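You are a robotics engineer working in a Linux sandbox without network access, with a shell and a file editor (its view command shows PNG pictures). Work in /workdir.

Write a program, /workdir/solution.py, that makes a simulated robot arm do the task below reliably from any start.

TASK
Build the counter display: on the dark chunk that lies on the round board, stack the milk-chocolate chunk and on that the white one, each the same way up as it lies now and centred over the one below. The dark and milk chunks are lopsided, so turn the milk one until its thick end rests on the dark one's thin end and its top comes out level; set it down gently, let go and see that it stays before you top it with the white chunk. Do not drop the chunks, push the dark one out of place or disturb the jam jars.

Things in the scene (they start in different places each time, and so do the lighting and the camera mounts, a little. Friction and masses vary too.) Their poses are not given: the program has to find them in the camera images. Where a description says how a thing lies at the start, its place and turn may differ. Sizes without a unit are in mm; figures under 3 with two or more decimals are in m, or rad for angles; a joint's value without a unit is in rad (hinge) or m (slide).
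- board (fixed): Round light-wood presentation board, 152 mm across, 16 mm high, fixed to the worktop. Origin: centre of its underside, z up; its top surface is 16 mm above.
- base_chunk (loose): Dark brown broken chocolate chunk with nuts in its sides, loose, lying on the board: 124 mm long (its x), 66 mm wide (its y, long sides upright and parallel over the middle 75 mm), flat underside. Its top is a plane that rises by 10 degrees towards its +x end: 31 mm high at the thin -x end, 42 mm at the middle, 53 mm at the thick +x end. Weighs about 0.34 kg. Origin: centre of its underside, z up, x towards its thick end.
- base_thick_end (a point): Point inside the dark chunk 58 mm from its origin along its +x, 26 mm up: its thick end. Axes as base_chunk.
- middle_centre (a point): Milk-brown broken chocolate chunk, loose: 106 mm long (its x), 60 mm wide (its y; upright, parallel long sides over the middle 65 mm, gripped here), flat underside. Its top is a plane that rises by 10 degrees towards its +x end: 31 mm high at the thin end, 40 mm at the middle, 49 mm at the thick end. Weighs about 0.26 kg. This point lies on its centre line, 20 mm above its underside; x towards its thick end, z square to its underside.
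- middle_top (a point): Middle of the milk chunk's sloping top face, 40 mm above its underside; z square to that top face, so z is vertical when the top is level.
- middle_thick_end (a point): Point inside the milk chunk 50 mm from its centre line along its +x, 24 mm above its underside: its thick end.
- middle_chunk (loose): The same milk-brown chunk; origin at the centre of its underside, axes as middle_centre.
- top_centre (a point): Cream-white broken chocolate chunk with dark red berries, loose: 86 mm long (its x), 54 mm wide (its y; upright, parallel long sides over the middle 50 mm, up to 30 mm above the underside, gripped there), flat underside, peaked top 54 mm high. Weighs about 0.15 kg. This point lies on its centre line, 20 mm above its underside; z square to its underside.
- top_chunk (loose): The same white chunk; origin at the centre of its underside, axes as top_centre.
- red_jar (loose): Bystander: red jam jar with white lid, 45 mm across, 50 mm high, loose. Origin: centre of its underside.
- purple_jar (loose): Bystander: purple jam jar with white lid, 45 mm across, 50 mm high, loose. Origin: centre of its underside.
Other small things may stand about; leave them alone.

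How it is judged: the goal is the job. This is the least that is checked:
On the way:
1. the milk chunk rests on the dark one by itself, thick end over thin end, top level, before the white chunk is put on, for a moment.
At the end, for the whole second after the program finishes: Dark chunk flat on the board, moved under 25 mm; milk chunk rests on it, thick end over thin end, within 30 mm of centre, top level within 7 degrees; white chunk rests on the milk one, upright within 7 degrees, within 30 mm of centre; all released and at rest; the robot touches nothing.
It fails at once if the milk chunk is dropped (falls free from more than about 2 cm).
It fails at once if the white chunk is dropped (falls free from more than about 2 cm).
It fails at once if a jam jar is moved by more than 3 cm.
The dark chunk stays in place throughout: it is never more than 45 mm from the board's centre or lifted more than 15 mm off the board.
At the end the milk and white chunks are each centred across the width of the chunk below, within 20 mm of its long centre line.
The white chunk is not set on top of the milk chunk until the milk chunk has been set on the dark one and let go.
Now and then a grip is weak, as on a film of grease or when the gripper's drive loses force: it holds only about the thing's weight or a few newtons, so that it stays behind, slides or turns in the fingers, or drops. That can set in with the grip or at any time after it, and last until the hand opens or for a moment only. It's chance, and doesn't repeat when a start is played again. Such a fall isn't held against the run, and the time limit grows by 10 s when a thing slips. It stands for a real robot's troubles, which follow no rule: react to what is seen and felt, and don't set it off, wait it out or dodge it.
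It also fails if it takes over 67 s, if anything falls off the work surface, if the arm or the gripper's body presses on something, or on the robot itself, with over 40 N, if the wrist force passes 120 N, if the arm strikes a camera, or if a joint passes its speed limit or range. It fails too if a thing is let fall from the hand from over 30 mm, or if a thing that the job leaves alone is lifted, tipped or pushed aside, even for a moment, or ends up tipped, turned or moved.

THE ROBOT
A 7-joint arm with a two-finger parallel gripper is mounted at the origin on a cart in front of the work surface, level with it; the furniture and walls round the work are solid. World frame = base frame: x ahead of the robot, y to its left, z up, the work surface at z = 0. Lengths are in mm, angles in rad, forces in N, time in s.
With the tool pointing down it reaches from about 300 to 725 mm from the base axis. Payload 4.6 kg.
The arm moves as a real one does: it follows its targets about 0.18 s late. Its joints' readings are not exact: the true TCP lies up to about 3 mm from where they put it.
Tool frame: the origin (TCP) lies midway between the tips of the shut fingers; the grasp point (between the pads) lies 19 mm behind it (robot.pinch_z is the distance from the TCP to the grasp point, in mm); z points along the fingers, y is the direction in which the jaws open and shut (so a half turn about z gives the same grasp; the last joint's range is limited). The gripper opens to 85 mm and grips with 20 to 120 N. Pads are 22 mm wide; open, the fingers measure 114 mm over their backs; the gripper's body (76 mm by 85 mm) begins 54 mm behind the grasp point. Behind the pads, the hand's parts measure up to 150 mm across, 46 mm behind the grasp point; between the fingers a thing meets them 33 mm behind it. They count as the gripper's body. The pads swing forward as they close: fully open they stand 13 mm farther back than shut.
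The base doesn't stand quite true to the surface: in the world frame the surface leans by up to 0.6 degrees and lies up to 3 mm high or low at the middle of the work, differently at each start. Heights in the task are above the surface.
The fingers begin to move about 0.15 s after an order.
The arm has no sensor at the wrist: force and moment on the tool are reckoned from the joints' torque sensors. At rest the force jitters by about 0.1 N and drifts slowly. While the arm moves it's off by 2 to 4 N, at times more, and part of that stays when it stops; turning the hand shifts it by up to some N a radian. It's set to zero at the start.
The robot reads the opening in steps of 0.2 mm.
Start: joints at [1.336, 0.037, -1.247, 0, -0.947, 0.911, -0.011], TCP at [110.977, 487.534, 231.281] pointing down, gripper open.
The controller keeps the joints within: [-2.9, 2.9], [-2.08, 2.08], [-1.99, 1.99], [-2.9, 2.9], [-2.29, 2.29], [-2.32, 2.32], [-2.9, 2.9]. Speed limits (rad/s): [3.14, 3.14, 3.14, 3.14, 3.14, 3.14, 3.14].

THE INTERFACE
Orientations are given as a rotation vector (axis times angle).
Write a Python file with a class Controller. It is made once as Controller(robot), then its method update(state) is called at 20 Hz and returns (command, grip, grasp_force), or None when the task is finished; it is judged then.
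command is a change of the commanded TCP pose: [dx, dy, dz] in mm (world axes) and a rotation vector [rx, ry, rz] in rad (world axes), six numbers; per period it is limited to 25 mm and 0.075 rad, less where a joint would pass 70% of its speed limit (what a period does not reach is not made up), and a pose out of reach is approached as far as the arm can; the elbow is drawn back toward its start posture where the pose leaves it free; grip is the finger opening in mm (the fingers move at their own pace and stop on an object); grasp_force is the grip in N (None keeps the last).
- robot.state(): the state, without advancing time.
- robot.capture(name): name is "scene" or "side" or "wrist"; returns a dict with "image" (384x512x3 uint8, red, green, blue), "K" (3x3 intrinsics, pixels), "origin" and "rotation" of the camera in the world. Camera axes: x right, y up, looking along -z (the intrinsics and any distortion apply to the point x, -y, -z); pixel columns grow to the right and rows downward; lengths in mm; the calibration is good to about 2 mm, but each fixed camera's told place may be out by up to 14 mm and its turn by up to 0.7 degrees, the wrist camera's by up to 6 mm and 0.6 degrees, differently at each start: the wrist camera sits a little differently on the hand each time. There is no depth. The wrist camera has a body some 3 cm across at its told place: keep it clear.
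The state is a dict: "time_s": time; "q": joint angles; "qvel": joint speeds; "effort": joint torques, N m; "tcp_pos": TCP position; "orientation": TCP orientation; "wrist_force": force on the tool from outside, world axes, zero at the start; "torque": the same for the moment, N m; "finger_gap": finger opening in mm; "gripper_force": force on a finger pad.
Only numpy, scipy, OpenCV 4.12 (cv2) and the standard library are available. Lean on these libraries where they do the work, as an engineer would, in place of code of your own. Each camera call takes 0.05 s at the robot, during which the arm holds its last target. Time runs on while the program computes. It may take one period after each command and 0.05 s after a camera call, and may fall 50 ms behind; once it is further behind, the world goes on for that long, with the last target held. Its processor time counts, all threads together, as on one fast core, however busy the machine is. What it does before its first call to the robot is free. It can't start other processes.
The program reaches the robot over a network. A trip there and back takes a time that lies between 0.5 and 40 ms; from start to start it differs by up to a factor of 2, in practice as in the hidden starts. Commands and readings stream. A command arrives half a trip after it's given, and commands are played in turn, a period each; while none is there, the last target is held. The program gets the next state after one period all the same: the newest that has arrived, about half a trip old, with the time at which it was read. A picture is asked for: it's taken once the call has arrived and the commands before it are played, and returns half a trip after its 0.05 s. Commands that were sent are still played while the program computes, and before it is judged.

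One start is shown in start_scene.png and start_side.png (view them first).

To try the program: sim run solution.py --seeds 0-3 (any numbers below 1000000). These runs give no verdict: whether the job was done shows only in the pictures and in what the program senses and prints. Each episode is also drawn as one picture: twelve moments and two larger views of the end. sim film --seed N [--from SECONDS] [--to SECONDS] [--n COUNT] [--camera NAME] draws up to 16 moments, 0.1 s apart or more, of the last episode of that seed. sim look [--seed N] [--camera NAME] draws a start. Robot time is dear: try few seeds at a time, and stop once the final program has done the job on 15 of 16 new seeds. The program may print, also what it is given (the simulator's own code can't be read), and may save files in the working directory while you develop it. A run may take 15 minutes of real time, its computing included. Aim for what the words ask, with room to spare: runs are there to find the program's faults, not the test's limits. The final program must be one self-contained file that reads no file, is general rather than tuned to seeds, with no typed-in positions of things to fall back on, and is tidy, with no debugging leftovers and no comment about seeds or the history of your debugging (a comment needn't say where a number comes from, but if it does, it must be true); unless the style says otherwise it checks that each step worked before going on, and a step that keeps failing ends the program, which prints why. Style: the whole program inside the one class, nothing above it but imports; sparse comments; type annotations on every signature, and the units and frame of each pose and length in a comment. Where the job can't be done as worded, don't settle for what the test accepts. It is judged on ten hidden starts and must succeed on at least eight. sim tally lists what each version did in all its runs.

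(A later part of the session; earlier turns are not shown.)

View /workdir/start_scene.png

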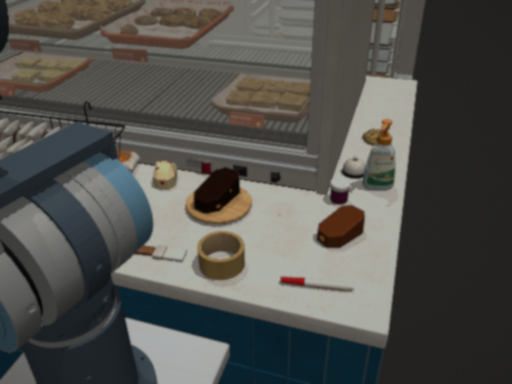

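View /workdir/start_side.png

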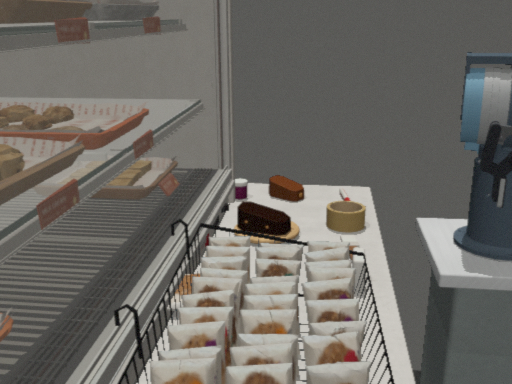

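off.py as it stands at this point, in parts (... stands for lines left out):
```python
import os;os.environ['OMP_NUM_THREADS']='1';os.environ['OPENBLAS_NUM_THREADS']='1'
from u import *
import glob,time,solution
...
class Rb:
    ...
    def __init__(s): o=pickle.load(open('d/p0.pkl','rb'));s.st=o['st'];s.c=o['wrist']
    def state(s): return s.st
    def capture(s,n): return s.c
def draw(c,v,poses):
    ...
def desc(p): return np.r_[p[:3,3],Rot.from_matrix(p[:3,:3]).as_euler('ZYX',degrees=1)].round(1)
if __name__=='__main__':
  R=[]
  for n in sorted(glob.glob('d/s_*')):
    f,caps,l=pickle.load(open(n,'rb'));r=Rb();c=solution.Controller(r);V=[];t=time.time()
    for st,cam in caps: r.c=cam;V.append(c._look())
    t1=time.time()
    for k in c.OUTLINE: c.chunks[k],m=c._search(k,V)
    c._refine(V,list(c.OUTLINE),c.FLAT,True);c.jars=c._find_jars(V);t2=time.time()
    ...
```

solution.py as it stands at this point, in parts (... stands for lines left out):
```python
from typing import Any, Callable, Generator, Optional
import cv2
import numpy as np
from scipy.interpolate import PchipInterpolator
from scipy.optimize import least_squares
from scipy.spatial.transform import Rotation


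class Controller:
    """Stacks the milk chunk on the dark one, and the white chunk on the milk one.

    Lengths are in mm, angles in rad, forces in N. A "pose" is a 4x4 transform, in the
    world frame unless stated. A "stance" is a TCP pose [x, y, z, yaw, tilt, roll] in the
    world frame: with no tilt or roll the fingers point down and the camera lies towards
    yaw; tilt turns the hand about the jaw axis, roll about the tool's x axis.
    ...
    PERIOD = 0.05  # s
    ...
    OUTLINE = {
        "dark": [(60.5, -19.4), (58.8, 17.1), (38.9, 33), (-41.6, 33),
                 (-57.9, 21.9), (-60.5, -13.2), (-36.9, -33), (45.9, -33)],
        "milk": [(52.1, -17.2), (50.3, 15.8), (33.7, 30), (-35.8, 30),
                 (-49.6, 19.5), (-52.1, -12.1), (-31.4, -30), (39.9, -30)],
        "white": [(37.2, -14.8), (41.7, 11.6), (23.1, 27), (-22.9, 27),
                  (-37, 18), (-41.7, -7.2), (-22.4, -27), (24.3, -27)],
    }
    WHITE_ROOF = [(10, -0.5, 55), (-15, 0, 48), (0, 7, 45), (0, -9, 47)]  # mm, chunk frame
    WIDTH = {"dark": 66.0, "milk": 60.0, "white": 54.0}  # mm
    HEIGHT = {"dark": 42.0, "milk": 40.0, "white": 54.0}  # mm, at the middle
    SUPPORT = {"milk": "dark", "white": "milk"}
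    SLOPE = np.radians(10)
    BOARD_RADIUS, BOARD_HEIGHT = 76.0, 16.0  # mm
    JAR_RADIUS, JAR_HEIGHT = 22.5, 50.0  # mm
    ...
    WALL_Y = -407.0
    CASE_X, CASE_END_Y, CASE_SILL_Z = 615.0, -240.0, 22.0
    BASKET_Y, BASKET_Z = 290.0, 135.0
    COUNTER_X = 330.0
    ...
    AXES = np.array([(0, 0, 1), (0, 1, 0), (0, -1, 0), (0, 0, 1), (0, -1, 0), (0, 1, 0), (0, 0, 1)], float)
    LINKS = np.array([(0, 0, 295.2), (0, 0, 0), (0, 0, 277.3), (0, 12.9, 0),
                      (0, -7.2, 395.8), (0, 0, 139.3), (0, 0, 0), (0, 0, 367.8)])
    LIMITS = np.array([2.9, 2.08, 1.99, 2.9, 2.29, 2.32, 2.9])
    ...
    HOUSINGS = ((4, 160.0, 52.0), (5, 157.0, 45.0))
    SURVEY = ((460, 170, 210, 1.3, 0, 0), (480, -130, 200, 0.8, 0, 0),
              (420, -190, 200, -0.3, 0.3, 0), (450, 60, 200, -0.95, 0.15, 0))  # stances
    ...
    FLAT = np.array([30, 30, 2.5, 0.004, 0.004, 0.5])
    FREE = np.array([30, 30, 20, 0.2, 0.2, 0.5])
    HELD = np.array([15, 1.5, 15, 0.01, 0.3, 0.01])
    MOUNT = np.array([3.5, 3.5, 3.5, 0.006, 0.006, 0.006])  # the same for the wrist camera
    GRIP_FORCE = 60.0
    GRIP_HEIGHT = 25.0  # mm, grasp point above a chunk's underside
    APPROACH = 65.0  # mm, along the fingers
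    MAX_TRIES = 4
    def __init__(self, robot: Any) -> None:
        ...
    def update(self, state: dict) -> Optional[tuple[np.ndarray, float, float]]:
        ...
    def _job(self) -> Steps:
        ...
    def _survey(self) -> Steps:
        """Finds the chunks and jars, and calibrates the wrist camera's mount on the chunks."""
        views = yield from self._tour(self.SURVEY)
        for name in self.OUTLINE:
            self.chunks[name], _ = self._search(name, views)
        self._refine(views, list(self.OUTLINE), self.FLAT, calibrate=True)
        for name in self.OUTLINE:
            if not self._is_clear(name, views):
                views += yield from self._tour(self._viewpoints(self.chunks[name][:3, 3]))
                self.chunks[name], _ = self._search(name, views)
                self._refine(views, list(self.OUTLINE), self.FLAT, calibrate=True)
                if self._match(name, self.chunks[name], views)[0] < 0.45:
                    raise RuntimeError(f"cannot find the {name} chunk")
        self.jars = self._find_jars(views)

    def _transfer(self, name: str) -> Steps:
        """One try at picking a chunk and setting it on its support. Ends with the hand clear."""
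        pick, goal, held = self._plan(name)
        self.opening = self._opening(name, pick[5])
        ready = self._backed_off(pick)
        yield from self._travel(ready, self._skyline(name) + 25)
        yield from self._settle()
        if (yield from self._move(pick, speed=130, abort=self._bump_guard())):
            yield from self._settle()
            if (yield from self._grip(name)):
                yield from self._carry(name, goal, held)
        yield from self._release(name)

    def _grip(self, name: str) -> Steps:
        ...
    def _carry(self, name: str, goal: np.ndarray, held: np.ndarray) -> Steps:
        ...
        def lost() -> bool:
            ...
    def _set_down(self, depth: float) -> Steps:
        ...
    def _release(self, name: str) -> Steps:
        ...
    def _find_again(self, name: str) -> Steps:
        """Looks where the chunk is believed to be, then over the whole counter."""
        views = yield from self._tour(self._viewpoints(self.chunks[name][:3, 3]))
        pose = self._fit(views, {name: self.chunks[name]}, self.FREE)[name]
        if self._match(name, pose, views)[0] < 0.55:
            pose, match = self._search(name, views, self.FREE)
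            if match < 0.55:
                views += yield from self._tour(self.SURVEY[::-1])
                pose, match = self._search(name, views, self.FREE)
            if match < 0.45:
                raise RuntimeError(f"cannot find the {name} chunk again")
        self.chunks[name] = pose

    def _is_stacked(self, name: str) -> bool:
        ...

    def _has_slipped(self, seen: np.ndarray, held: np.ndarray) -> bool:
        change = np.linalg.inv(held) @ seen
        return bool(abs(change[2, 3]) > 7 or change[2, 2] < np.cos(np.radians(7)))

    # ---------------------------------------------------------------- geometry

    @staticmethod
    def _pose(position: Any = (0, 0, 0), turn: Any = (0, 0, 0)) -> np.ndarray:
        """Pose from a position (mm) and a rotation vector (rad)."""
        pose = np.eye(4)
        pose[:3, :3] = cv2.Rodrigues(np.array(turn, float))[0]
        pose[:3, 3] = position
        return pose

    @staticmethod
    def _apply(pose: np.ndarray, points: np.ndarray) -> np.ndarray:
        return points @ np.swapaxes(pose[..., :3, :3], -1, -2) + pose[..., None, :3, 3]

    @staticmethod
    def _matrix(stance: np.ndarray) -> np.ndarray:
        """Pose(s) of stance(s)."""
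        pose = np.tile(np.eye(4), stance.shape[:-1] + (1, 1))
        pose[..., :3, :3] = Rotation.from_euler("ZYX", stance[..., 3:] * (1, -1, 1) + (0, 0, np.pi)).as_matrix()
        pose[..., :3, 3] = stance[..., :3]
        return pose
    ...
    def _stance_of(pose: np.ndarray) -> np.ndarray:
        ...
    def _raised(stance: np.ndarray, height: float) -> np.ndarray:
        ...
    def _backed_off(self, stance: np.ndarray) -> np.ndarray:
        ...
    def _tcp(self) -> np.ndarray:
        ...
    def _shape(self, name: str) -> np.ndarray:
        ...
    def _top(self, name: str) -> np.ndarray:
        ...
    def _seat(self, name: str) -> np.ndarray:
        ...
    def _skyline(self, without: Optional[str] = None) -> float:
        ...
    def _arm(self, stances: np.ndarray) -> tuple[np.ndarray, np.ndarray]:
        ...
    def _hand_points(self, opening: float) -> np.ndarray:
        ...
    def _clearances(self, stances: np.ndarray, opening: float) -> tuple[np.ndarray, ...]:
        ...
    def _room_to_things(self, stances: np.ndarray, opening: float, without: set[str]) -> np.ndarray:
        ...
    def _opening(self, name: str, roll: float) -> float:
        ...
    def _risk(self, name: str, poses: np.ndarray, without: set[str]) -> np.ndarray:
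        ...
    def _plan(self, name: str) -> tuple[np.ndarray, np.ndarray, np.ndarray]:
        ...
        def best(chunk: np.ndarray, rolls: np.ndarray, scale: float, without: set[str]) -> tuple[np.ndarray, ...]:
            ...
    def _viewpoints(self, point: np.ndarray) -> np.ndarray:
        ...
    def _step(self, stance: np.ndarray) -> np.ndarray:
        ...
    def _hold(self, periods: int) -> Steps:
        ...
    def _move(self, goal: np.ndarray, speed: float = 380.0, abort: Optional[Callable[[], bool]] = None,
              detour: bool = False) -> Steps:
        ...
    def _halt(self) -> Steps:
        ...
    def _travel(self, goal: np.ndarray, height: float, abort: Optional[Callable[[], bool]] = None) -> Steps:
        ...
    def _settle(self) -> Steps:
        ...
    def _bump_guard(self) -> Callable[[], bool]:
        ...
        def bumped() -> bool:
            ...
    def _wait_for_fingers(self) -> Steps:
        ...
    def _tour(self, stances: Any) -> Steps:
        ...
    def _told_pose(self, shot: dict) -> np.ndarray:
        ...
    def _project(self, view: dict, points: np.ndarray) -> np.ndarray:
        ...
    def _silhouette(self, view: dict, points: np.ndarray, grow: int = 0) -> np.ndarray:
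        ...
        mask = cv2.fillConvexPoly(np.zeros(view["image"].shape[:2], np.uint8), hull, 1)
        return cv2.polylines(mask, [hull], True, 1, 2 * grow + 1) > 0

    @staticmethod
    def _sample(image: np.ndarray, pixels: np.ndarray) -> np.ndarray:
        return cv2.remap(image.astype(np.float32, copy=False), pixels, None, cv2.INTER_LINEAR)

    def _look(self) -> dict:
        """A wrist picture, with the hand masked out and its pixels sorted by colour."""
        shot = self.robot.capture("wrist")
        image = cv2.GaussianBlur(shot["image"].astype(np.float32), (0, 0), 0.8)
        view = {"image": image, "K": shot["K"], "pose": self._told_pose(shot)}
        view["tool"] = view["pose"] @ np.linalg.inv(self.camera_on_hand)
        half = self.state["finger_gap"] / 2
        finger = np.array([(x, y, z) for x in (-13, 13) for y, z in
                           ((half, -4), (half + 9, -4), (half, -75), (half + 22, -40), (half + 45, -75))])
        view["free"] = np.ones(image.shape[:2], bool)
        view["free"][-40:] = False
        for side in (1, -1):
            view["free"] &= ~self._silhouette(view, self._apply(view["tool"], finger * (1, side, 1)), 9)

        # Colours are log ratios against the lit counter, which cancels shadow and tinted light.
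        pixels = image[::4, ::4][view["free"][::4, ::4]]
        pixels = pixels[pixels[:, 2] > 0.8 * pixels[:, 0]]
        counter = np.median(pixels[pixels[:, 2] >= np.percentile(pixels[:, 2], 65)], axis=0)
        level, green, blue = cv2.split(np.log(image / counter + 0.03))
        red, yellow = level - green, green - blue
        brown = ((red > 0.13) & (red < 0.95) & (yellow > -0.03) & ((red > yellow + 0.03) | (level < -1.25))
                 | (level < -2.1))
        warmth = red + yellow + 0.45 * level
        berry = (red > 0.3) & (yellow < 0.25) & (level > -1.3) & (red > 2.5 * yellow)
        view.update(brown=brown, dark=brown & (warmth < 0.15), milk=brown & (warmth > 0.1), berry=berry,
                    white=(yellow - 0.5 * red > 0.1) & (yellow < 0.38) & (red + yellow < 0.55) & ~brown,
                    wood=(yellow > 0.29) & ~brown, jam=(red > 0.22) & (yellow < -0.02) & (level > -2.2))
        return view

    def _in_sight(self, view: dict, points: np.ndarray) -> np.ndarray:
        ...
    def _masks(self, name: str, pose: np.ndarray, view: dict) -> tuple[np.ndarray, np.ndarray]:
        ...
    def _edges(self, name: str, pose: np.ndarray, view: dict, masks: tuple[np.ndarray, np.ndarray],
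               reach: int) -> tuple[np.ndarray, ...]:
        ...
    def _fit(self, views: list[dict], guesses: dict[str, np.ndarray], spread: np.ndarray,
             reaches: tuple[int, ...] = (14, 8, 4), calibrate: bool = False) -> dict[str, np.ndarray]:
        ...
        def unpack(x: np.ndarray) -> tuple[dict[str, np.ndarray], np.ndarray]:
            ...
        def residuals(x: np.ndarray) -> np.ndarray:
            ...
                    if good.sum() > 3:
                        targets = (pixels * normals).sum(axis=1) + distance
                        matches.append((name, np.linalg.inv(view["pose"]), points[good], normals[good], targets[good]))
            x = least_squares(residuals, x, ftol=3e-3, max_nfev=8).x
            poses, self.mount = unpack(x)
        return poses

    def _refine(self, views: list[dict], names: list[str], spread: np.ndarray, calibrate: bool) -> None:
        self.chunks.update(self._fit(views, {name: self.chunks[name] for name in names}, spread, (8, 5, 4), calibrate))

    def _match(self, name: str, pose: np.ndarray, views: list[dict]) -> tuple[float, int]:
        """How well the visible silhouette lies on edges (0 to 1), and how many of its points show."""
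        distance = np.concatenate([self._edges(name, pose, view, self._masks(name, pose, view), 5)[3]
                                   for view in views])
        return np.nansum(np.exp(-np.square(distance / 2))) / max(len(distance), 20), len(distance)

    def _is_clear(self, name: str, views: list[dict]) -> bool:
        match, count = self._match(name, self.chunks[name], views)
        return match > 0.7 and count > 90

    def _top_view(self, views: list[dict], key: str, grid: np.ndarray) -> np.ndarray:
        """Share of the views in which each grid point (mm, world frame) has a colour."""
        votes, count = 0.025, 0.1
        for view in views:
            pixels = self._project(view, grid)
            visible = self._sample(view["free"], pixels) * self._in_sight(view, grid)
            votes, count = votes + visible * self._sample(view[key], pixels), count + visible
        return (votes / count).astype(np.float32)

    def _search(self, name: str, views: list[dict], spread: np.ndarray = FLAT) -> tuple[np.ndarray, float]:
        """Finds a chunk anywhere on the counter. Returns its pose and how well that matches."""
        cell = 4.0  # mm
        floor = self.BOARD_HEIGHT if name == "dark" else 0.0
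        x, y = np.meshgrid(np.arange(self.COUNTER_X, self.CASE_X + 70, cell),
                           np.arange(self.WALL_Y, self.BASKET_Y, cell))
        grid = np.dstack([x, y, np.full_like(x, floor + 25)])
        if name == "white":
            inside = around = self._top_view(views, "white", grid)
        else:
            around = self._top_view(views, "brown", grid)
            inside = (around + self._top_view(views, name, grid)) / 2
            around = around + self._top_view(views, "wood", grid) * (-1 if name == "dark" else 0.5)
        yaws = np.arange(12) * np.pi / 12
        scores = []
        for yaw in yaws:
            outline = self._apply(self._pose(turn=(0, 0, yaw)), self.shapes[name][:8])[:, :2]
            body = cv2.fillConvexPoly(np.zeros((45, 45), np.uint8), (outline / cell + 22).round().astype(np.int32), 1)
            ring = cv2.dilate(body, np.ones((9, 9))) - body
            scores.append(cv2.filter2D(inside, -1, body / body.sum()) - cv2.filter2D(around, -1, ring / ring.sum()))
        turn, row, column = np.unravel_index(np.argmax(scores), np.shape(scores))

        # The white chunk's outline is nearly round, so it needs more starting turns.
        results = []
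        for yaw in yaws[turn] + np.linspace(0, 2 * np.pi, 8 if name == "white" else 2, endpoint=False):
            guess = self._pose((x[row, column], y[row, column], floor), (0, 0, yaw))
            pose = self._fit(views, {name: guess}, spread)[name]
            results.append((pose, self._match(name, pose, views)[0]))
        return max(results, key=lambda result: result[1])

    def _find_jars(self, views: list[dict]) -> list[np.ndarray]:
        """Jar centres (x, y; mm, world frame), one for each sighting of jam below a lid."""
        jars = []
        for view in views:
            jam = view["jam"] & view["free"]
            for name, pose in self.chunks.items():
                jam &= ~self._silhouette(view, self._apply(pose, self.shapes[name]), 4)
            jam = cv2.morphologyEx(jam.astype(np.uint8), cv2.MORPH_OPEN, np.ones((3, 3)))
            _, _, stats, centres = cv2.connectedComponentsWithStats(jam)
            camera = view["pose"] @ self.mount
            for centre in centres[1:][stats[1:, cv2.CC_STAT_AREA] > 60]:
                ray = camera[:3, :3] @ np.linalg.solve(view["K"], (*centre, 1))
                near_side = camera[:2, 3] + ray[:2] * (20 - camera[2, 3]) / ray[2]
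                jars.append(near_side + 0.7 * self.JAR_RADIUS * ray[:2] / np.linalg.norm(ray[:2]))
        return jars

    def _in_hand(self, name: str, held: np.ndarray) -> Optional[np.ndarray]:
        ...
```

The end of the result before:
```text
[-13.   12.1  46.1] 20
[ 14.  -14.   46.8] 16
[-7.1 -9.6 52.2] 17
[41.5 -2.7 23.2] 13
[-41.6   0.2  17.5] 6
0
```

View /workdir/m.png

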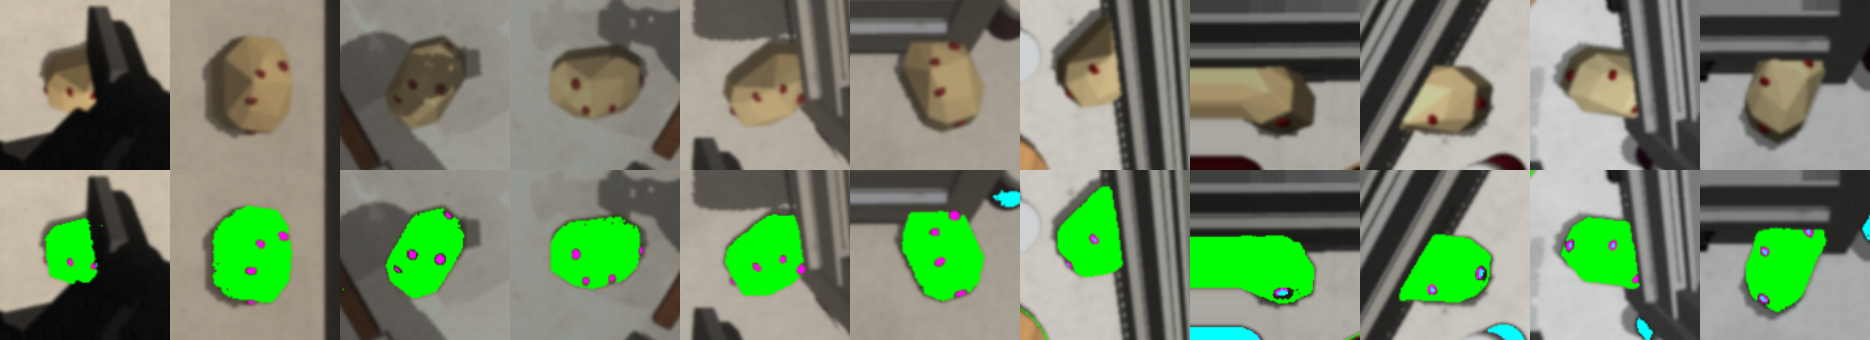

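```bash
cd /workdir; python3 - <<'E'
s=open('solution.py').read()
def rep(a,b):
    global s
    assert s.count(a)==1,a
    s=s.replace(a,b)
rep('''    WIDTH = {''','''    BERRIES = np.array([(-13, 12, 46), (14, -14, 47), (-7, -9.5, 52), (41.5, -3, 23), (-41.5, 0, 17.5)])  # likewise
    WIDTH = {''')
a=s.index("        for name in self.OUTLINE:\n            self.chunks[name], _ =");b=s.index("    def _transfer")
s=s[:a]+'''        self._locate_all(views)
        unclear = [name for name in self.chunks if not self._is_clear(name, views)]
        for name in unclear:
            views += yield from self._tour(self._viewpoints(self.chunks[name][:3, 3]))
        if unclear:
            self._locate_all(views)
        for name, pose in self.chunks.items():
            if self._match(name, pose, views)[0] < 0.5:
                raise RuntimeError(f"cannot find the {name} chunk")
        self.jars = self._find_jars(views)

'''+s[b:]
a=s.index("    def _refine");b=s.index("    def _match")
s=s[:a]+'''    def _locate_all(self, views: list[dict]) -> None:
        """Thick ends are told reliably only once the mount is calibrated, hence the two rounds."""
        self.chunks = {}
        for names in (("dark", "milk"), ("dark", "milk", "white")):
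            for name in names:
                self.chunks[name] = self._search(name, views, self.FLAT, calibrate=not self.chunks)
            self.chunks = self._fit(views, self.chunks, self.FLAT, (8, 5, 4), calibrate=True)

'''+s[b:]
a=s.index("        turn, row, column = np.unravel");b=s.index("    def _find_jars")
s=s[:a]+'''        turn, row, column = np.unravel_index(np.argmax(scores), np.shape(scores))

        # The white chunk's outline is nearly round, so it needs more starting turns, and its berries.
        results = []
        for yaw in yaws[turn] + np.linspace(0, 2 * np.pi, 10 if name == "white" else 2, endpoint=False):
            guess = self._pose((x[row, column], y[row, column], floor), (0, 0, yaw))
            pose = self._fit(views, {name: guess}, spread, (18, 10, 5), calibrate)[name]
            score = self._match(name, pose, views)[0] + (self._berry_match(pose, views) / 2 if name == "white" else 0)
            results.append((score, pose, self.mount))
        _, pose, self.mount = max(results, key=lambda result: result[0])
        return pose

    def _berry_match(self, pose: np.ndarray, views: list[dict]) -> float:
        """How well the berries seen on the white chunk agree with a pose (0 to 1)."""
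        misses = [np.linalg.norm(self._project(view, self._apply(pose, self.BERRIES)) - spot, axis=1).min()
                  for view in views for spot in view["spots"]]
        misses = np.array([miss for miss in misses if miss < 70])
        return np.exp(-np.square(misses / 5)).sum() / (len(misses) + 1)

'''+s[b:]
rep('''spread: np.ndarray = FLAT) -> tuple[np.ndarray, float]:
        """Finds a chunk anywhere on the counter. Returns its pose and how well that matches."""''','''spread: np.ndarray, calibrate: bool = False) -> np.ndarray:
        """The likeliest pose of a chunk anywhere on the counter."""''')
rep('''            pose, match = self._search(name, views, self.FREE)
            if match < 0.55:
                views += yield from self._tour(self.SURVEY[::-1])
                pose, match = self._search(name, views, self.FREE)
            if match < 0.45:''','''            pose = self._search(name, views, self.FREE)
            if not self._is_clear(name, views, pose):
                views += yield from self._tour(self.SURVEY[::-1])
                pose = self._search(name, views, self.FREE)
            if self._match(name, pose, views)[0] < 0.45:''')
rep('''    def _is_clear(self, name: str, views: list[dict]) -> bool:
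        match, count = self._match(name, self.chunks[name], views)
        return match > 0.7 and count > 90''','''    def _is_clear(self, name: str, views: list[dict], pose: np.ndarray) -> bool:
        match, count = self._match(name, pose, views)
        return match > 0.72 and count > 75''')
rep("[name for name in self.chunks if not self._is_clear(name, views)]","[name for name, pose in self.chunks.items() if not self._is_clear(name, views, pose)]")
rep('''jam=(red > 0.22) & (yellow < -0.02) & (level > -2.2))
''','''jam=(red > 0.14) & (yellow < 0.01) & (level > -2.2))
        on_white = cv2.morphologyEx(view["white"].astype(np.uint8), cv2.MORPH_OPEN, np.ones((5, 5)))
        view["spots"] = self._blobs(berry & view["free"] & (cv2.dilate(on_white, np.ones((13, 13))) > 0), 6)
''')
rep('''    def _look(self)''','''    @staticmethod
    def _blobs(mask: np.ndarray, least_area: int) -> np.ndarray:
        _, _, stats, centres = cv2.connectedComponentsWithStats(mask.astype(np.uint8))
        return centres[1:][stats[1:, cv2.CC_STAT_AREA] >= least_area]

    def _look(self)''')
rep('''            _, _, stats, centres = cv2.connectedComponentsWithStats(jam)
''','')
rep("for centre in centres[1:][stats[1:, cv2.CC_STAT_AREA] > 60]:","for centre in self._blobs(jam, 50):")
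open('solution.py','w').write(s)
s=open('off.py').read()
rep('''    for k in c.OUTLINE: c.chunks[k],m=c._search(k,V)
    c._refine(V,list(c.OUTLINE),c.FLAT,True);''','''    c._locate_all(V);print(c._berry_match(c.chunks['white'],V));''')
open('off.py','w').write(s)
E
python3 off.py | grep -v plan
cat > mk.py <<'E'
# builds dbg.py: the solution plus logging
src=open('solution.py').read().replace('class Controller:','class Base:')
open('dbg.py','w').write(src+'''

import pickle,os
def desc(p): return np.r_[p[:3,3],Rotation.from_matrix(p[:3,:3]).as_euler('ZYX',degrees=True)].round(1).tolist()
class Rec:
    def __init__(s,r): s.r=r; s.pinch_z=r.pinch_z; s.shots=[]; s.c=None
    def state(s): return s.r.state()
    def capture(s,n):
        c=s.r.capture(n)
        if s.c: s.shots.append((s.c.state,c,dict(s.c.chunks),s.c.mount))
        return c
class Controller(Base):
    def __init__(s,robot):
        r=Rec(robot); super().__init__(r); r.c=s; s.log=[]; s.ev=[]
    def say(s,*a): print('%.1f'%s.state['time_s'],*a)
    def update(s,st):
        try: o=super().update(st)
        except Exception:
            import traceback; traceback.print_exc(); o=None
        s.log.append((st,s.stance,s.opening))
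        if o is None:
            pickle.dump((s.robot.shots,s.log,s.ev),open('/workdir/d/r_%03d.pkl'%len(os.listdir('/workdir/d')),'wb')); print('saved',len(os.listdir('/workdir/d'))-1)
        return o
    def _locate_all(s,v):
        super()._locate_all(v); s.say('located',len(v),[(k,desc(p)[:4],round(float(s._match(k,p,v)[0]),2),s._match(k,p,v)[1]) for k,p in s.chunks.items()],'mount',desc(s.mount))
    def _plan(s,n):
        p,g,h=super()._plan(n); S=np.array([p,s._stance_of(g@np.linalg.inv(h))])
        s.say('plan',n,np.c_[S[:,:3],np.degrees(S[:,3:])].round().astype(int).tolist(),np.round(s._clearances(S,78),1).tolist(),s._room_to_things(S[:1],78,{n}).round()); return p,g,h
    def _in_hand(s,n,h,*a):
        r=super()._in_hand(n,h,*a); s.ev.append((len(s.robot.shots)-1,n,h,r)); s.say('inhand',None if r is None else desc(np.linalg.inv(h)@r),'gap %.1f f %.0f'%(s.state['finger_gap'],s.state['gripper_force'])); return r
    def _set_down(s,d):
        z=s.stance[2]; r=yield from super()._set_down(d); s.say('down %.1f'%(z-s.stance[2])); return r
    def _halt(s):
        s.say('HALT',s.state['finger_gap'],s.state['wrist_force']); yield from super()._halt()
    def _is_stacked(s,n):
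        r=super()._is_stacked(n); s.say('stacked',n,r,desc(np.linalg.inv(s._seat(n))@s.chunks[n])); return r
    def _match(s,n,p,v):
        r=super()._match(n,p,v); s.last=r; return r
    def _find_again(s,n):
        r=yield from super()._find_again(n); s.say('found',desc(s.chunks[n]),np.round(s.last,2)); return r
''')
E
python3 mk.py; sim run dbg.py --seeds 0-1
```

```text
0.8061676881716867
d/s_2.pkl [ 4.2 -2.7 -1.5  0.1  0.2  0. ] t 0.05474448204040527 1.2763736248016357
   dark [ 500.  -145.5   15.4   11.7   -0.1   -0. ] (np.float64(0.9481300429458677), 147)
   milk [485.8 108.5  -0.7 -68.   -0.1  -0.2] (np.float64(0.8521693545005367), 160)
   white [ 487.8 -327.5   -0.5 -177.    -0.     0. ] (np.float64(0.790562471379881), 81)
0.7954311215346416
d/s_3.pkl [ 2.4 -0.2 -2.1 -0.3 -0.1  0.3] t 0.044592857360839844 1.195450782775879
   dark [501.1   1.2  16.6   9.5  -0.1  -0. ] (np.float64(0.9565931164469478), 198)
   milk [ 450.8 -284.7   -1.3 -106.8    0.     0. ] (np.float64(0.9560853876705183), 109)
   white [494.  206.   -1.2 162.3   0.    0.1] (np.float64(0.9091309573877588), 84)
0.8745318409596485
d/s_4.pkl [-2.7  0.6 -1.5 -0.   0.1 -0.1] t 0.04094195365905762 1.133376121520996
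   dark [ 590.7 -201.4   15.1   32.9    0.    -0. ] (np.float64(0.9555107254852553), 55)
   milk [ 432.7 -269.4   -1.8 -133.4    0.     0. ] (np.float64(0.8488464238655834), 115)
   white [ 402.   142.5   -0.3 -136.9    0.    -0. ] (np.float64(0.8574471827551166), 144)
0.8498080250355448
d/s_5.pkl [-0.1 -0.8 -2.4 -0.   0.1  0.2] t 0.03479647636413574 0.9492180347442627
   dark [478.4 -47.1  16.2  42.2  -0.1  -0.1] (np.float64(0.9303712614202602), 194)
   milk [ 477.9  120.2   -0.5 -133.4   -0.1    0.1] (np.float64(0.9091147537867524), 159)
   white [ 599.2 -209.3   -1.1 -151.9   -0.     0. ] (np.float64(0.9086582564369818), 61)
0.7574761996553216
d/s_6.pkl [ 0.6  1.5 -1.8 -0.2 -0.2 -0. ] t 0.044919729232788086 1.2279677391052246
   dark [485.4  36.7  18.9 -46.7  -0.2   0.1] (np.float64(0.9426470154341109), 186)
   milk [ 532.6 -284.1    3.   -49.1    0.    -0.1] (np.float64(0.9338609421956224), 65)
   white [ 618.3  137.8    2.4 -148.2   -0.     0.1] (np.float64(0.814820355034001), 72)
0.9117080446467649
d/s_7.pkl [ 4.3 -1.9 -1.2  0.1  0.3  0. ] t 0.03115534782409668 0.7887699604034424
   dark [ 454.6 -112.2   15.4   12.7   -0.    -0. ] (np.float64(0.9584158450823), 178)
   milk [ 468.4 -270.5   -1.4  -15.7   -0.    -0. ] (np.float64(0.9337435274935258), 101)
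   white [ 542.    22.2   -1.2 -171.9   -0.    -0.1] (np.float64(0.8695433696422306), 170)
0.8323179455878872
d/s_8.pkl [ 2.3  3.9 -3.8 -0.1  0.2 -0.2] t 0.02823805809020996 0.9752826690673828
   dark [496.2 -33.6  18.5  11.   -0.2   0.1] (np.float64(0.9447353132257148), 196)
   milk [484.1 123.8   2.8 -29.2  -0.2   0.1] (np.float64(0.8154980002085458), 154)
   white [ 611.1 -175.9    0.4  158.6    0.    -0. ] (np.float64(0.863656960062483), 62)
seed 0: ran (47.87 s, 0.67 s of it while the program computed)
  peaks (forces smoothed over 0.04 s; joint_speed as a share of its limit): {'wrist_N': 24.87, 'joint_speed': 0.64}
  printed:
    6.6 located 4 [('dark', [480.8, -104.6, 16.9, -6.3], 0.93, 164), ('milk', [519.6, -288.6, -2.3, -141.4], 0.88, 90), ('white', [563.0, 122.0, 0.5, 124.8], 0.85, 117)] mount [-1.3, -3.1, 0.5, 0.1, 0.4, 0.2]
    6.6 plan milk [[520, -292, 7, 38, -6, -9], [481, -105, 66, -6, 4, 0]] [[21.7, 141.7], [1.9, 40.0], [0.5, 0.3]] [31.]
    11.7 inhand [-0.8, -1.5, -3.5, 0.3, 8.9, -0.1] gap 61.2 f 64
    The milk chunk did not lift cleanly; gripping again.
    13.4 down 12.7
    17.5 found [521.2, -291.4, -0.1, -142.3, -0.4, 1.1] [  0.89 119.  ]
    17.5 stacked milk False [-46.0, 181.2, -68.6, 44.5, -7.7, -5.9]
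    17.5 plan milk [[521, -295, 9, 37, -6, -10], [481, -105, 66, -6, 4, 0]] [[25.8, 141.7], [-0.1, 40.0], [0.5, 0.3]] [34.]
    21.4 inhand [-2.9, -1.3, -3.7, 0.1, 12.1, -0.1] gap 61.2 f 64
    The milk chunk did not lift cleanly; gripping again.
    23.1 down 12.7
    27.1 found [522.8, -294.1, 0.2, -142.5, -0.8, 1.7] [  0.88 115.  ]
    27.1 stacked milk False [-47.9, 183.7, -68.6, 44.4, -8.1, -5.3]
    27.1 plan milk [[523, -297, 10, 36, -7, -11], [481, -105, 66, -6, 4, 0]] [[27.7, 141.7], [-1.7, 40.0], [0.5, 0.3]] [34.]
    31.1 inhand [-2.0, -2.0, -4.8, 0.3, 10.2, -0.1] gap 61.4 f 64
    The milk chunk did not lift cleanly; gripping again.
    32.8 down 12.7
    36.8 found [524.4, -296.9, 0.2, -142.9, -1.1, 2.1] [  0.89 113.  ]
    36.8 stacked milk False [-49.8, 186.3, -69.0, 44.0, -8.5, -4.9]
    36.8 plan milk [[525, -300, 10, 36, -7, -11], [481, -105, 66, -6, 4, 0]] [[28.3, 141.7], [-4.1, 40.0], [0.5, 0.3]] [34.]
    40.7 inhand [-1.9, -1.9, -3.7, 0.4, 8.9, -0.1] gap 61.6 f 64
    The milk chunk did not lift cleanly; gripping again.
    42.4 down 12.7
    46.5 found [526.1, -299.1, 0.1, -143.5, -1.1, 1.4] [  0.88 112.  ]
    46.5 stacked milk False [-51.7, 188.3, -69.4, 43.4, -8.5, -5.5]
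    Stopped: the milk chunk is not in place after 4 tries
    saved 10
seed 1: ran (44.08 s, 1.6 s of it while the program computed)
  peaks (forces smoothed over 0.04 s; joint_speed as a share of its limit): {'wrist_N': 26.43, 'joint_speed': 0.68}
  printed:
    6.5 located 4 [('dark', [499.7, -145.3, 14.9, 12.0], 0.92, 149), ('milk', [485.7, 108.5, -1.1, -68.2], 0.9, 149), ('white', [488.5, -327.0, -3.1, -177.8], 0.84, 69)] mount [3.6, -2.1, -0.7, 0.2, 0.3, 0.1]
    9.8 located 6 [('dark', [499.7, -145.1, 14.5, 11.9], 0.91, 269), ('milk', [485.9, 108.4, -1.1, -68.0], 0.87, 208), ('white', [488.3, -326.5, -2.1, -177.3], 0.78, 181)] mount [4.6, -2.3, 0.4, 0.1, 0.1, 0.2]
    9.8 plan milk [[486, 108, 5, -68, 0, 0], [502, -145, 63, -168, -10, 0]] [[334.2, 86.3], [52.5, 80.1], [0.4, 0.3]] [54.]
    15.3 inhand [0.8, 0.4, -2.3, -0.0, -1.4, 0.0] gap 59.2 f 65
    18.2 inhand [0.5, -0.1, 1.0, 0.1, -0.6, -0.0] gap 59.2 f 65
    19.9 down 7.2
    24.9 found [490.0, -147.0, 55.2, -168.5, 9.5, -0.5] [  0.67 108.  ]
    24.9 stacked milk True [13.5, -0.2, 0.4, -0.4, -0.6, -0.3]
    24.9 plan white [[489, -332, 9, 3, 0, -18], [484, -149, 101, 12, 0, 0]] [[25.7, 92.7], [20.8, 21.5], [0.4, 0.5]] [24.]
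    28.9 inhand [-0.3, -3.0, -2.4, 0.2, 2.2, 0.0] gap 55.6 f 61
    30.8 inhand [-0.8, 0.4, -1.2, 0.1, 6.2, -0.1] gap 55.6 f 61
    31.9 down 0.0
    Stopped: cannot find the white chunk again
    saved 9
seed 0 drawn, picture: /workdir/pics/film_14_0.png
seed 1 drawn, picture: /workdir/pics/film_14_1.png
2 run
```

```bash
cd /workdir; cat > show.py <<'E'
from off import *
import sys
def views(n):
    shots,log,ev=pickle.load(open('d/r_%03d.pkl'%n,'rb'));r=Rb();c=solution.Controller(r);V=[]
    for st,cam,ch,mt in shots:
        r.c=cam;c.state=st;c.mount=mt;c.chunks=ch;V.append(c._look())
    return c,V,shots,log,ev
def tiles(n,idx):
    c,V,shots,log,ev=views(n);T=[]
    for i in idx:
        if i>=len(V): continue
        c.mount=shots[-1][3];im=draw(c,V[i],{})
        P=[(k,p,(0,255,0)) for k,p in shots[min(i+1,len(V)-1)][2].items()]
        for j,k,h,r in ev:
            if j==i: P=[(k,V[i]['tool']@h,(0,0,255))]+([(k,V[i]['tool']@r,(0,255,0))] if r is not None else [])
        for k,p,col in P: cv2.polylines(im,[(cv2.convexHull(c._project(V[i],c._apply(p,c.shapes[k])))*8).astype('i4')],1,col,1,16,3)
        cv2.putText(im,'%d/%d %.1f'%(n,i,shots[i][0]['time_s']),(5,15),0,.5,(0,255,255));T.append(im)
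    return T
if __name__=='__main__':
    T=[]
    for a in sys.argv[1:]:
        n,r=a.split(':');T+=tiles(int(n),eval(r))
    T+=[T[0]*0]*(-len(T)%4)
    cv2.imwrite('m.png',np.vstack([np.hstack(T[i:i+4]) for i in range(0,len(T),4)]))
E
python3 show.py 10:[4,7] '9:range(6,16)'; python3 -c "
from off import *
s,l,e=pickle.load(open('d/r_009.pkl','rb'))
for st,c,o in l:
  t=st['time_s']
  if 13<t<21.5 or 30.5<t<33: print('%.2f'%t,'%.1f'%c[2],'%.1f'%st['tcp_pos'][2],st['wrist_force'],st['finger_gap'].__round__(1),round(st['gripper_force']),o)" | awk 'NR<45||NR>95'
```

View /workdir/m.png

```text
13.02 70.2 69.8 [-5.58  3.36  2.6 ] 78.0 0 78.01561570236359
13.07 70.2 69.5 [-5.49  3.71  2.45] 78.0 0 78.01561570236359
13.12 70.2 69.3 [-5.53  3.69  2.08] 78.0 0 78.01561570236359
13.17 70.2 69.2 [-5.91  3.64  2.26] 78.0 0 78.01561570236359
13.22 70.0 69.1 [-5.86  3.25  2.39] 78.0 0 78.01561570236359
13.27 69.1 69.1 [-5.87  3.75  2.11] 78.0 0 78.01561570236359
13.32 66.8 69.1 [-5.97  3.69  2.32] 78.0 0 78.01561570236359
13.37 63.1 69.1 [-5.62  3.57  2.42] 78.0 0 78.01561570236359
13.42 58.2 68.9 [-5.97  3.6   2.47] 78.0 0 78.01561570236359
13.47 52.5 68.3 [-5.56  4.    3.31] 78.0 0 78.01561570236359
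13.52 46.6 66.4 [-5.39  4.82  3.49] 78.0 0 78.01561570236359
13.57 40.7 63.3 [-4.86  4.48  2.91] 78.0 0 78.01561570236359
13.62 34.8 59.1 [-5.47  4.59  2.03] 78.0 0 78.01561570236359
13.67 28.9 54.2 [-4.27  4.97  2.38] 78.0 0 78.01561570236359
13.72 23.0 48.8 [-5.41  5.38  1.39] 78.0 0 78.01561570236359
13.77 17.3 43.2 [-4.12  5.57  0.3 ] 78.0 0 78.01561570236359
13.82 12.3 37.4 [-3.76  5.16  0.51] 78.0 0 78.01561570236359
13.87 8.6 31.6 [-4.67  5.99  0.35] 78.0 0 78.01561570236359
13.92 6.4 25.9 [-5.48  5.79 -0.08] 78.0 0 78.01561570236359
13.97 5.4 20.4 [-5.68  5.84  0.47] 78.0 0 78.01561570236359
14.02 5.2 15.6 [-4.73  5.17  0.67] 78.0 0 78.01561570236359
14.07 5.2 11.6 [-5.38  5.15  1.24] 78.0 0 78.01561570236359
14.12 5.2 8.8 [-4.96  5.21  1.13] 78.0 0 78.01561570236359
14.17 5.2 6.9 [-4.9   5.34  1.58] 78.0 0 78.01561570236359
14.22 5.2 5.8 [-4.43  5.47  1.12] 78.0 0 0.0
14.27 5.2 5.2 [-4.71  5.43  1.48] 78.0 0 0.0
14.32 5.2 4.9 [-5.25  5.29  1.44] 78.0 0 0.0
14.37 5.2 4.7 [-5.29  5.41  1.5 ] 78.0 0 0.0
14.42 5.2 4.5 [-5.39  5.33  1.19] 74.6 0 0.0
14.47 5.2 4.4 [-5.4   5.43  1.38] 67.6 0 0.0
14.52 5.2 4.4 [-6.73  5.07  1.13] 60.6 0 0.0
14.57 5.2 4.6 [-7.59  5.8  14.56] 59.2 62 0.0
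14.62 5.2 4.6 [-8.02  5.85 14.5 ] 59.2 62 0.0
14.67 5.4 4.6 [-7.84  5.79 14.65] 59.2 62 0.0
14.72 5.9 4.6 [-8.02  5.73 14.65] 59.2 62 0.0
14.77 7.2 4.6 [-8.57  5.74 14.8 ] 59.2 62 0.0
14.82 9.4 4.6 [-8.73  5.48 14.62] 59.2 62 0.0
14.87 12.2 4.7 [-7.32  5.92  9.71] 59.2 62 0.0
14.92 15.0 4.8 [-5.44  5.9  -1.88] 59.2 65 0.0
14.97 17.2 5.3 [-5.23  5.38 -2.58] 59.2 65 0.0
15.02 18.5 6.8 [-4.87  4.45 -3.41] 59.2 65 0.0
15.07 19.1 9.0 [-5.12  4.84 -3.95] 59.2 65 0.0
15.12 19.2 11.4 [-5.81  3.87 -3.48] 59.2 65 0.0
15.17 19.2 13.6 [-5.63  3.95 -3.55] 59.2 65 0.0
17.83 89.8 91.2 [-0.74  9.89 -1.25] 59.2 65 0.0
17.88 88.8 91.0 [-0.3   9.55 -1.27] 59.2 65 0.0
17.93 88.1 90.6 [-0.93  9.82 -1.12] 59.2 65 0.0
17.98 87.8 90.0 [-1.35  9.31 -1.43] 59.2 65 0.0
18.03 87.7 89.5 [-1.21  9.2  -1.06] 59.2 65 0.0
18.08 87.7 88.9 [-1.13  8.85 -0.99] 59.2 65 0.0
18.13 87.7 88.3 [-0.98  8.51 -0.74] 59.2 65 0.0
18.18 87.7 87.7 [-0.91  8.13 -0.42] 59.2 65 0.0
18.23 87.6 87.4 [-0.96  7.68 -0.33] 59.2 65 0.0
18.36 87.1 87.0 [-0.9   7.71 -0.3 ] 59.2 65 0.0
18.41 86.0 86.9 [-0.88  7.43 -0.01] 59.2 65 0.0
18.46 84.1 86.8 [-1.13  7.3   0.13] 59.2 65 0.0
18.51 81.6 86.5 [-1.2   7.47  0.01] 59.2 65 0.0
18.56 78.9 86.0 [-1.06  7.21 -0.17] 59.2 65 0.0
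18.61 76.4 84.9 [-0.65  7.56 -0.04] 59.2 65 0.0
18.66 74.5 83.4 [-0.31  6.8   0.32] 59.2 65 0.0
18.71 73.4 81.4 [-0.33  6.31 -0.  ] 59.2 65 0.0
18.76 72.9 79.1 [ 0.03  5.82 -0.6 ] 59.2 65 0.0
18.81 72.8 77.0 [ 0.02  6.32 -1.01] 59.2 65 0.0
18.86 72.8 75.2 [-0.11  5.75 -0.5 ] 59.2 65 0.0
18.91 72.8 73.8 [-0.09  5.37 -0.81] 59.2 65 0.0
18.96 72.8 72.9 [ 0.12  5.05 -0.43] 59.2 65 0.0
19.01 72.2 72.4 [-0.15  5.   -0.24] 59.2 65 0.0
19.06 71.6 72.2 [-0.17  5.12 -0.48] 59.2 65 0.0
19.11 71.0 72.0 [-0.39  4.82 -0.29] 59.2 65 0.0
19.16 70.4 71.7 [-0.35  5.   -0.22] 59.2 65 0.0
19.21 69.8 71.3 [-0.33  5.1  -0.21] 59.2 65 0.0
19.26 69.2 70.8 [-0.11  4.75 -0.24] 59.2 65 0.0
19.31 68.6 70.3 [ 0.37  4.99 -0.31] 59.2 65 0.0
19.36 68.0 69.7 [ 0.38  5.28 -0.55] 59.2 65 0.0
19.41 67.4 69.1 [ 0.51  5.06 -0.63] 59.2 65 0.0
19.46 66.8 68.5 [ 0.53  4.84 -0.48] 59.2 65 0.0
19.51 66.2 67.9 [ 0.4  4.8 -0.4] 59.2 65 0.0
19.56 65.6 67.3 [ 0.25  4.72 -0.55] 59.2 65 0.0
19.61 65.0 66.7 [ 0.07  4.9  -0.48] 59.2 65 0.0
19.66 64.4 66.1 [-0.23  5.01 -0.33] 59.2 65 0.0
19.71 65.6 65.6 [-0.83  5.36  5.3 ] 59.2 65 0.0
19.76 65.6 65.4 [-3.12  6.72 12.26] 59.2 66 0.0
19.81 65.6 65.2 [-4.95  6.43 16.1 ] 59.2 67 0.0
19.86 65.6 65.2 [-4.46  5.7  15.67] 59.2 67 78.0
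19.91 65.6 65.2 [-4.46  5.38 15.39] 59.2 67 78.0
19.96 65.6 65.2 [-4.65  5.66 15.54] 59.2 67 78.0
20.01 65.6 65.2 [-4.49  5.76 15.43] 59.2 67 78.0
20.06 65.6 65.1 [-0.91  4.74  1.94] 62.6 0 78.0
20.11 65.6 64.9 [-0.61  4.8   1.41] 69.6 0 78.0
20.16 65.6 64.8 [-0.68  4.98  1.59] 76.4 0 78.0
20.21 65.6 64.7 [-0.65  4.67  1.57] 78.0 0 78.0
20.26 65.6 64.7 [-0.81  4.71  1.47] 78.0 0 78.0
20.31 65.9 64.6 [-0.65  4.74  1.39] 78.0 0 78.0
20.36 67.0 64.6 [-0.95  4.83  1.33] 78.0 0 78.0
20.41 69.6 64.6 [-0.5   4.74  1.4 ] 78.0 0 78.0
20.46 74.1 64.6 [-0.58  4.87  1.44] 78.0 0 78.0
20.51 80.0 64.8 [-0.3   4.82  0.97] 78.0 0 78.0
20.56 86.8 65.6 [-0.17  4.54  0.08] 78.0 0 78.0
20.61 93.8 67.7 [ 0.03  4.37 -0.82] 78.0 0 78.0
20.66 100.9 71.4 [ 0.23  3.78 -1.12] 78.0 0 78.0
20.71 108.0 76.4 [-0.87  4.83 -0.23] 78.0 0 78.0
20.76 114.8 82.4 [-1.26  4.61 -0.36] 78.0 0 78.0
20.81 120.7 88.8 [-0.42  4.84 -0.54] 78.0 0 78.0
20.86 125.1 95.6 [-0.6   5.71 -2.26] 78.0 0 78.0
20.91 127.8 102.4 [-0.89  6.24 -2.02] 78.0 0 78.0
20.96 128.9 108.9 [-0.12  6.82 -1.24] 78.0 0 78.0
21.01 129.2 114.7 [ 0.39  6.9  -0.86] 78.0 0 78.0
21.06 129.2 119.3 [-0.18  5.56 -0.35] 78.0 0 85.0
21.11 129.4 122.7 [-0.08  5.39 -0.81] 78.0 0 85.0
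21.16 130.0 124.9 [ 0.49  5.6  -1.29] 78.0 0 85.0
21.21 130.9 126.2 [ 1.12  5.43 -1.59] 78.0 0 85.0
21.26 132.1 127.2 [ 0.61  6.47 -1.62] 81.4 0 85.0
21.31 133.4 128.1 [ 0.7   6.94 -1.09] 84.8 0 85.0
21.36 134.9 128.8 [-0.05  6.82 -1.21] 85.0 0 85.0
21.41 136.3 129.7 [ 0.45  7.19 -0.64] 85.0 0 85.0
21.46 137.7 130.8 [-0.57  8.18 -0.1 ] 85.0 0 85.0
30.52 125.3 123.4 [-2.28  1.24 -1.08] 55.6 61 0.0
30.57 125.3 123.7 [-3.1   0.38 -1.71] 55.6 61 0.0
30.62 125.3 124.0 [-2.86 -0.31 -1.56] 55.6 61 0.0
30.67 125.3 124.1 [-3.23  0.14 -1.72] 55.6 61 0.0
30.72 125.3 124.2 [-3.02  0.01 -1.66] 55.6 61 0.0
30.77 125.2 124.3 [-3.15  0.09 -1.98] 55.6 61 0.0
30.88 124.7 124.3 [-2.62 -0.55 -1.24] 55.6 61 0.0
30.93 123.8 124.2 [-2.51 -0.52 -1.55] 55.6 61 0.0
30.98 122.2 124.2 [-2.48 -0.85 -1.32] 55.6 61 0.0
31.03 120.1 124.0 [-2.86 -1.08 -1.48] 55.6 61 0.0
31.08 117.7 123.6 [-2.81 -0.35 -1.53] 55.6 61 0.0
31.13 115.5 122.7 [-3.38 -0.07 -0.68] 55.6 61 0.0
31.18 114.0 121.4 [-3.56  0.42 -0.24] 55.6 61 0.0
31.23 113.0 119.8 [-3.56  0.29  0.12] 55.6 61 0.0
31.28 112.6 117.8 [-3.67 -0.5   0.43] 55.6 61 0.0
31.33 112.5 115.9 [-3.65 -0.26 -0.33] 55.6 61 0.0
31.38 112.5 114.3 [-2.9  -0.42  0.11] 55.6 61 0.0
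31.43 112.5 113.2 [-5.18 -0.54 11.62] 55.6 62 0.0
31.48 112.5 112.9 [-6.01 -0.02 16.1 ] 55.6 63 0.0
31.53 111.9 112.8 [-6.61 -0.35 17.82] 55.6 63 0.0
31.58 111.3 112.8 [-7.15 -0.51 19.23] 55.6 63 0.0
31.63 110.7 112.8 [-7.7  -0.33 21.  ] 55.6 63 0.0
31.68 110.1 112.7 [-8.18 -0.23 23.18] 55.6 63 0.0
31.73 112.5 112.5 [-8.62 -0.03 25.71] 55.6 63 0.0
31.78 112.5 112.2 [-8.34  0.08 26.8 ] 55.6 63 0.0
31.83 112.5 112.1 [-8.68  0.19 28.58] 55.6 63 0.0
31.88 112.5 112.2 [-8.5   0.7  24.37] 55.6 63 72.0
31.93 112.5 112.4 [-7.53  1.27 21.03] 55.6 63 72.0
31.98 112.5 112.5 [-6.83  1.48 18.94] 55.6 63 72.0
32.03 112.5 112.5 [-6.82  1.33 17.95] 55.6 62 72.0
32.08 112.5 112.4 [-4.55  0.09  1.  ] 59.2 0 72.0
32.13 112.5 112.1 [-4.51 -0.    1.07] 66.2 0 72.0
32.18 112.5 112.0 [-4.44  0.12  1.09] 71.6 0 72.0
32.23 112.5 112.0 [-4.5  -0.07  1.25] 72.0 0 72.0
32.28 112.5 111.9 [-4.45  0.07  0.99] 72.0 0 72.0
32.33 112.7 111.9 [-4.3   0.09  1.08] 72.0 0 72.0
32.38 113.9 111.8 [-4.42  0.21  1.04] 72.0 0 72.0
32.43 116.5 111.7 [-4.49  0.37  1.22] 72.0 0 72.0
32.48 121.0 111.7 [-4.41  0.3   1.1 ] 72.0 0 72.0
32.53 127.0 111.7 [-4.72  0.27  0.76] 72.0 0 72.0
32.58 133.9 112.7 [-4.74  0.28 -0.18] 72.0 0 72.0
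32.63 141.0 115.0 [-4.34 -0.12 -0.94] 72.0 0 72.0
32.68 148.1 118.8 [-4.16  0.19 -0.74] 72.0 0 72.0
32.73 155.3 123.8 [-4.77 -0.18 -0.81] 72.0 0 72.0
32.78 162.1 129.7 [-4.41  0.72 -1.47] 72.0 0 72.0
32.83 168.1 136.2 [-3.52  0.81 -1.69] 72.0 0 72.0
32.88 172.6 142.9 [-3.51  0.11 -1.02] 72.0 0 72.0
32.93 175.2 149.7 [-3.52  0.62 -0.79] 72.0 0 72.0
32.98 176.4 156.2 [-3.32 -0.12  0.19] 72.0 0 72.0
```

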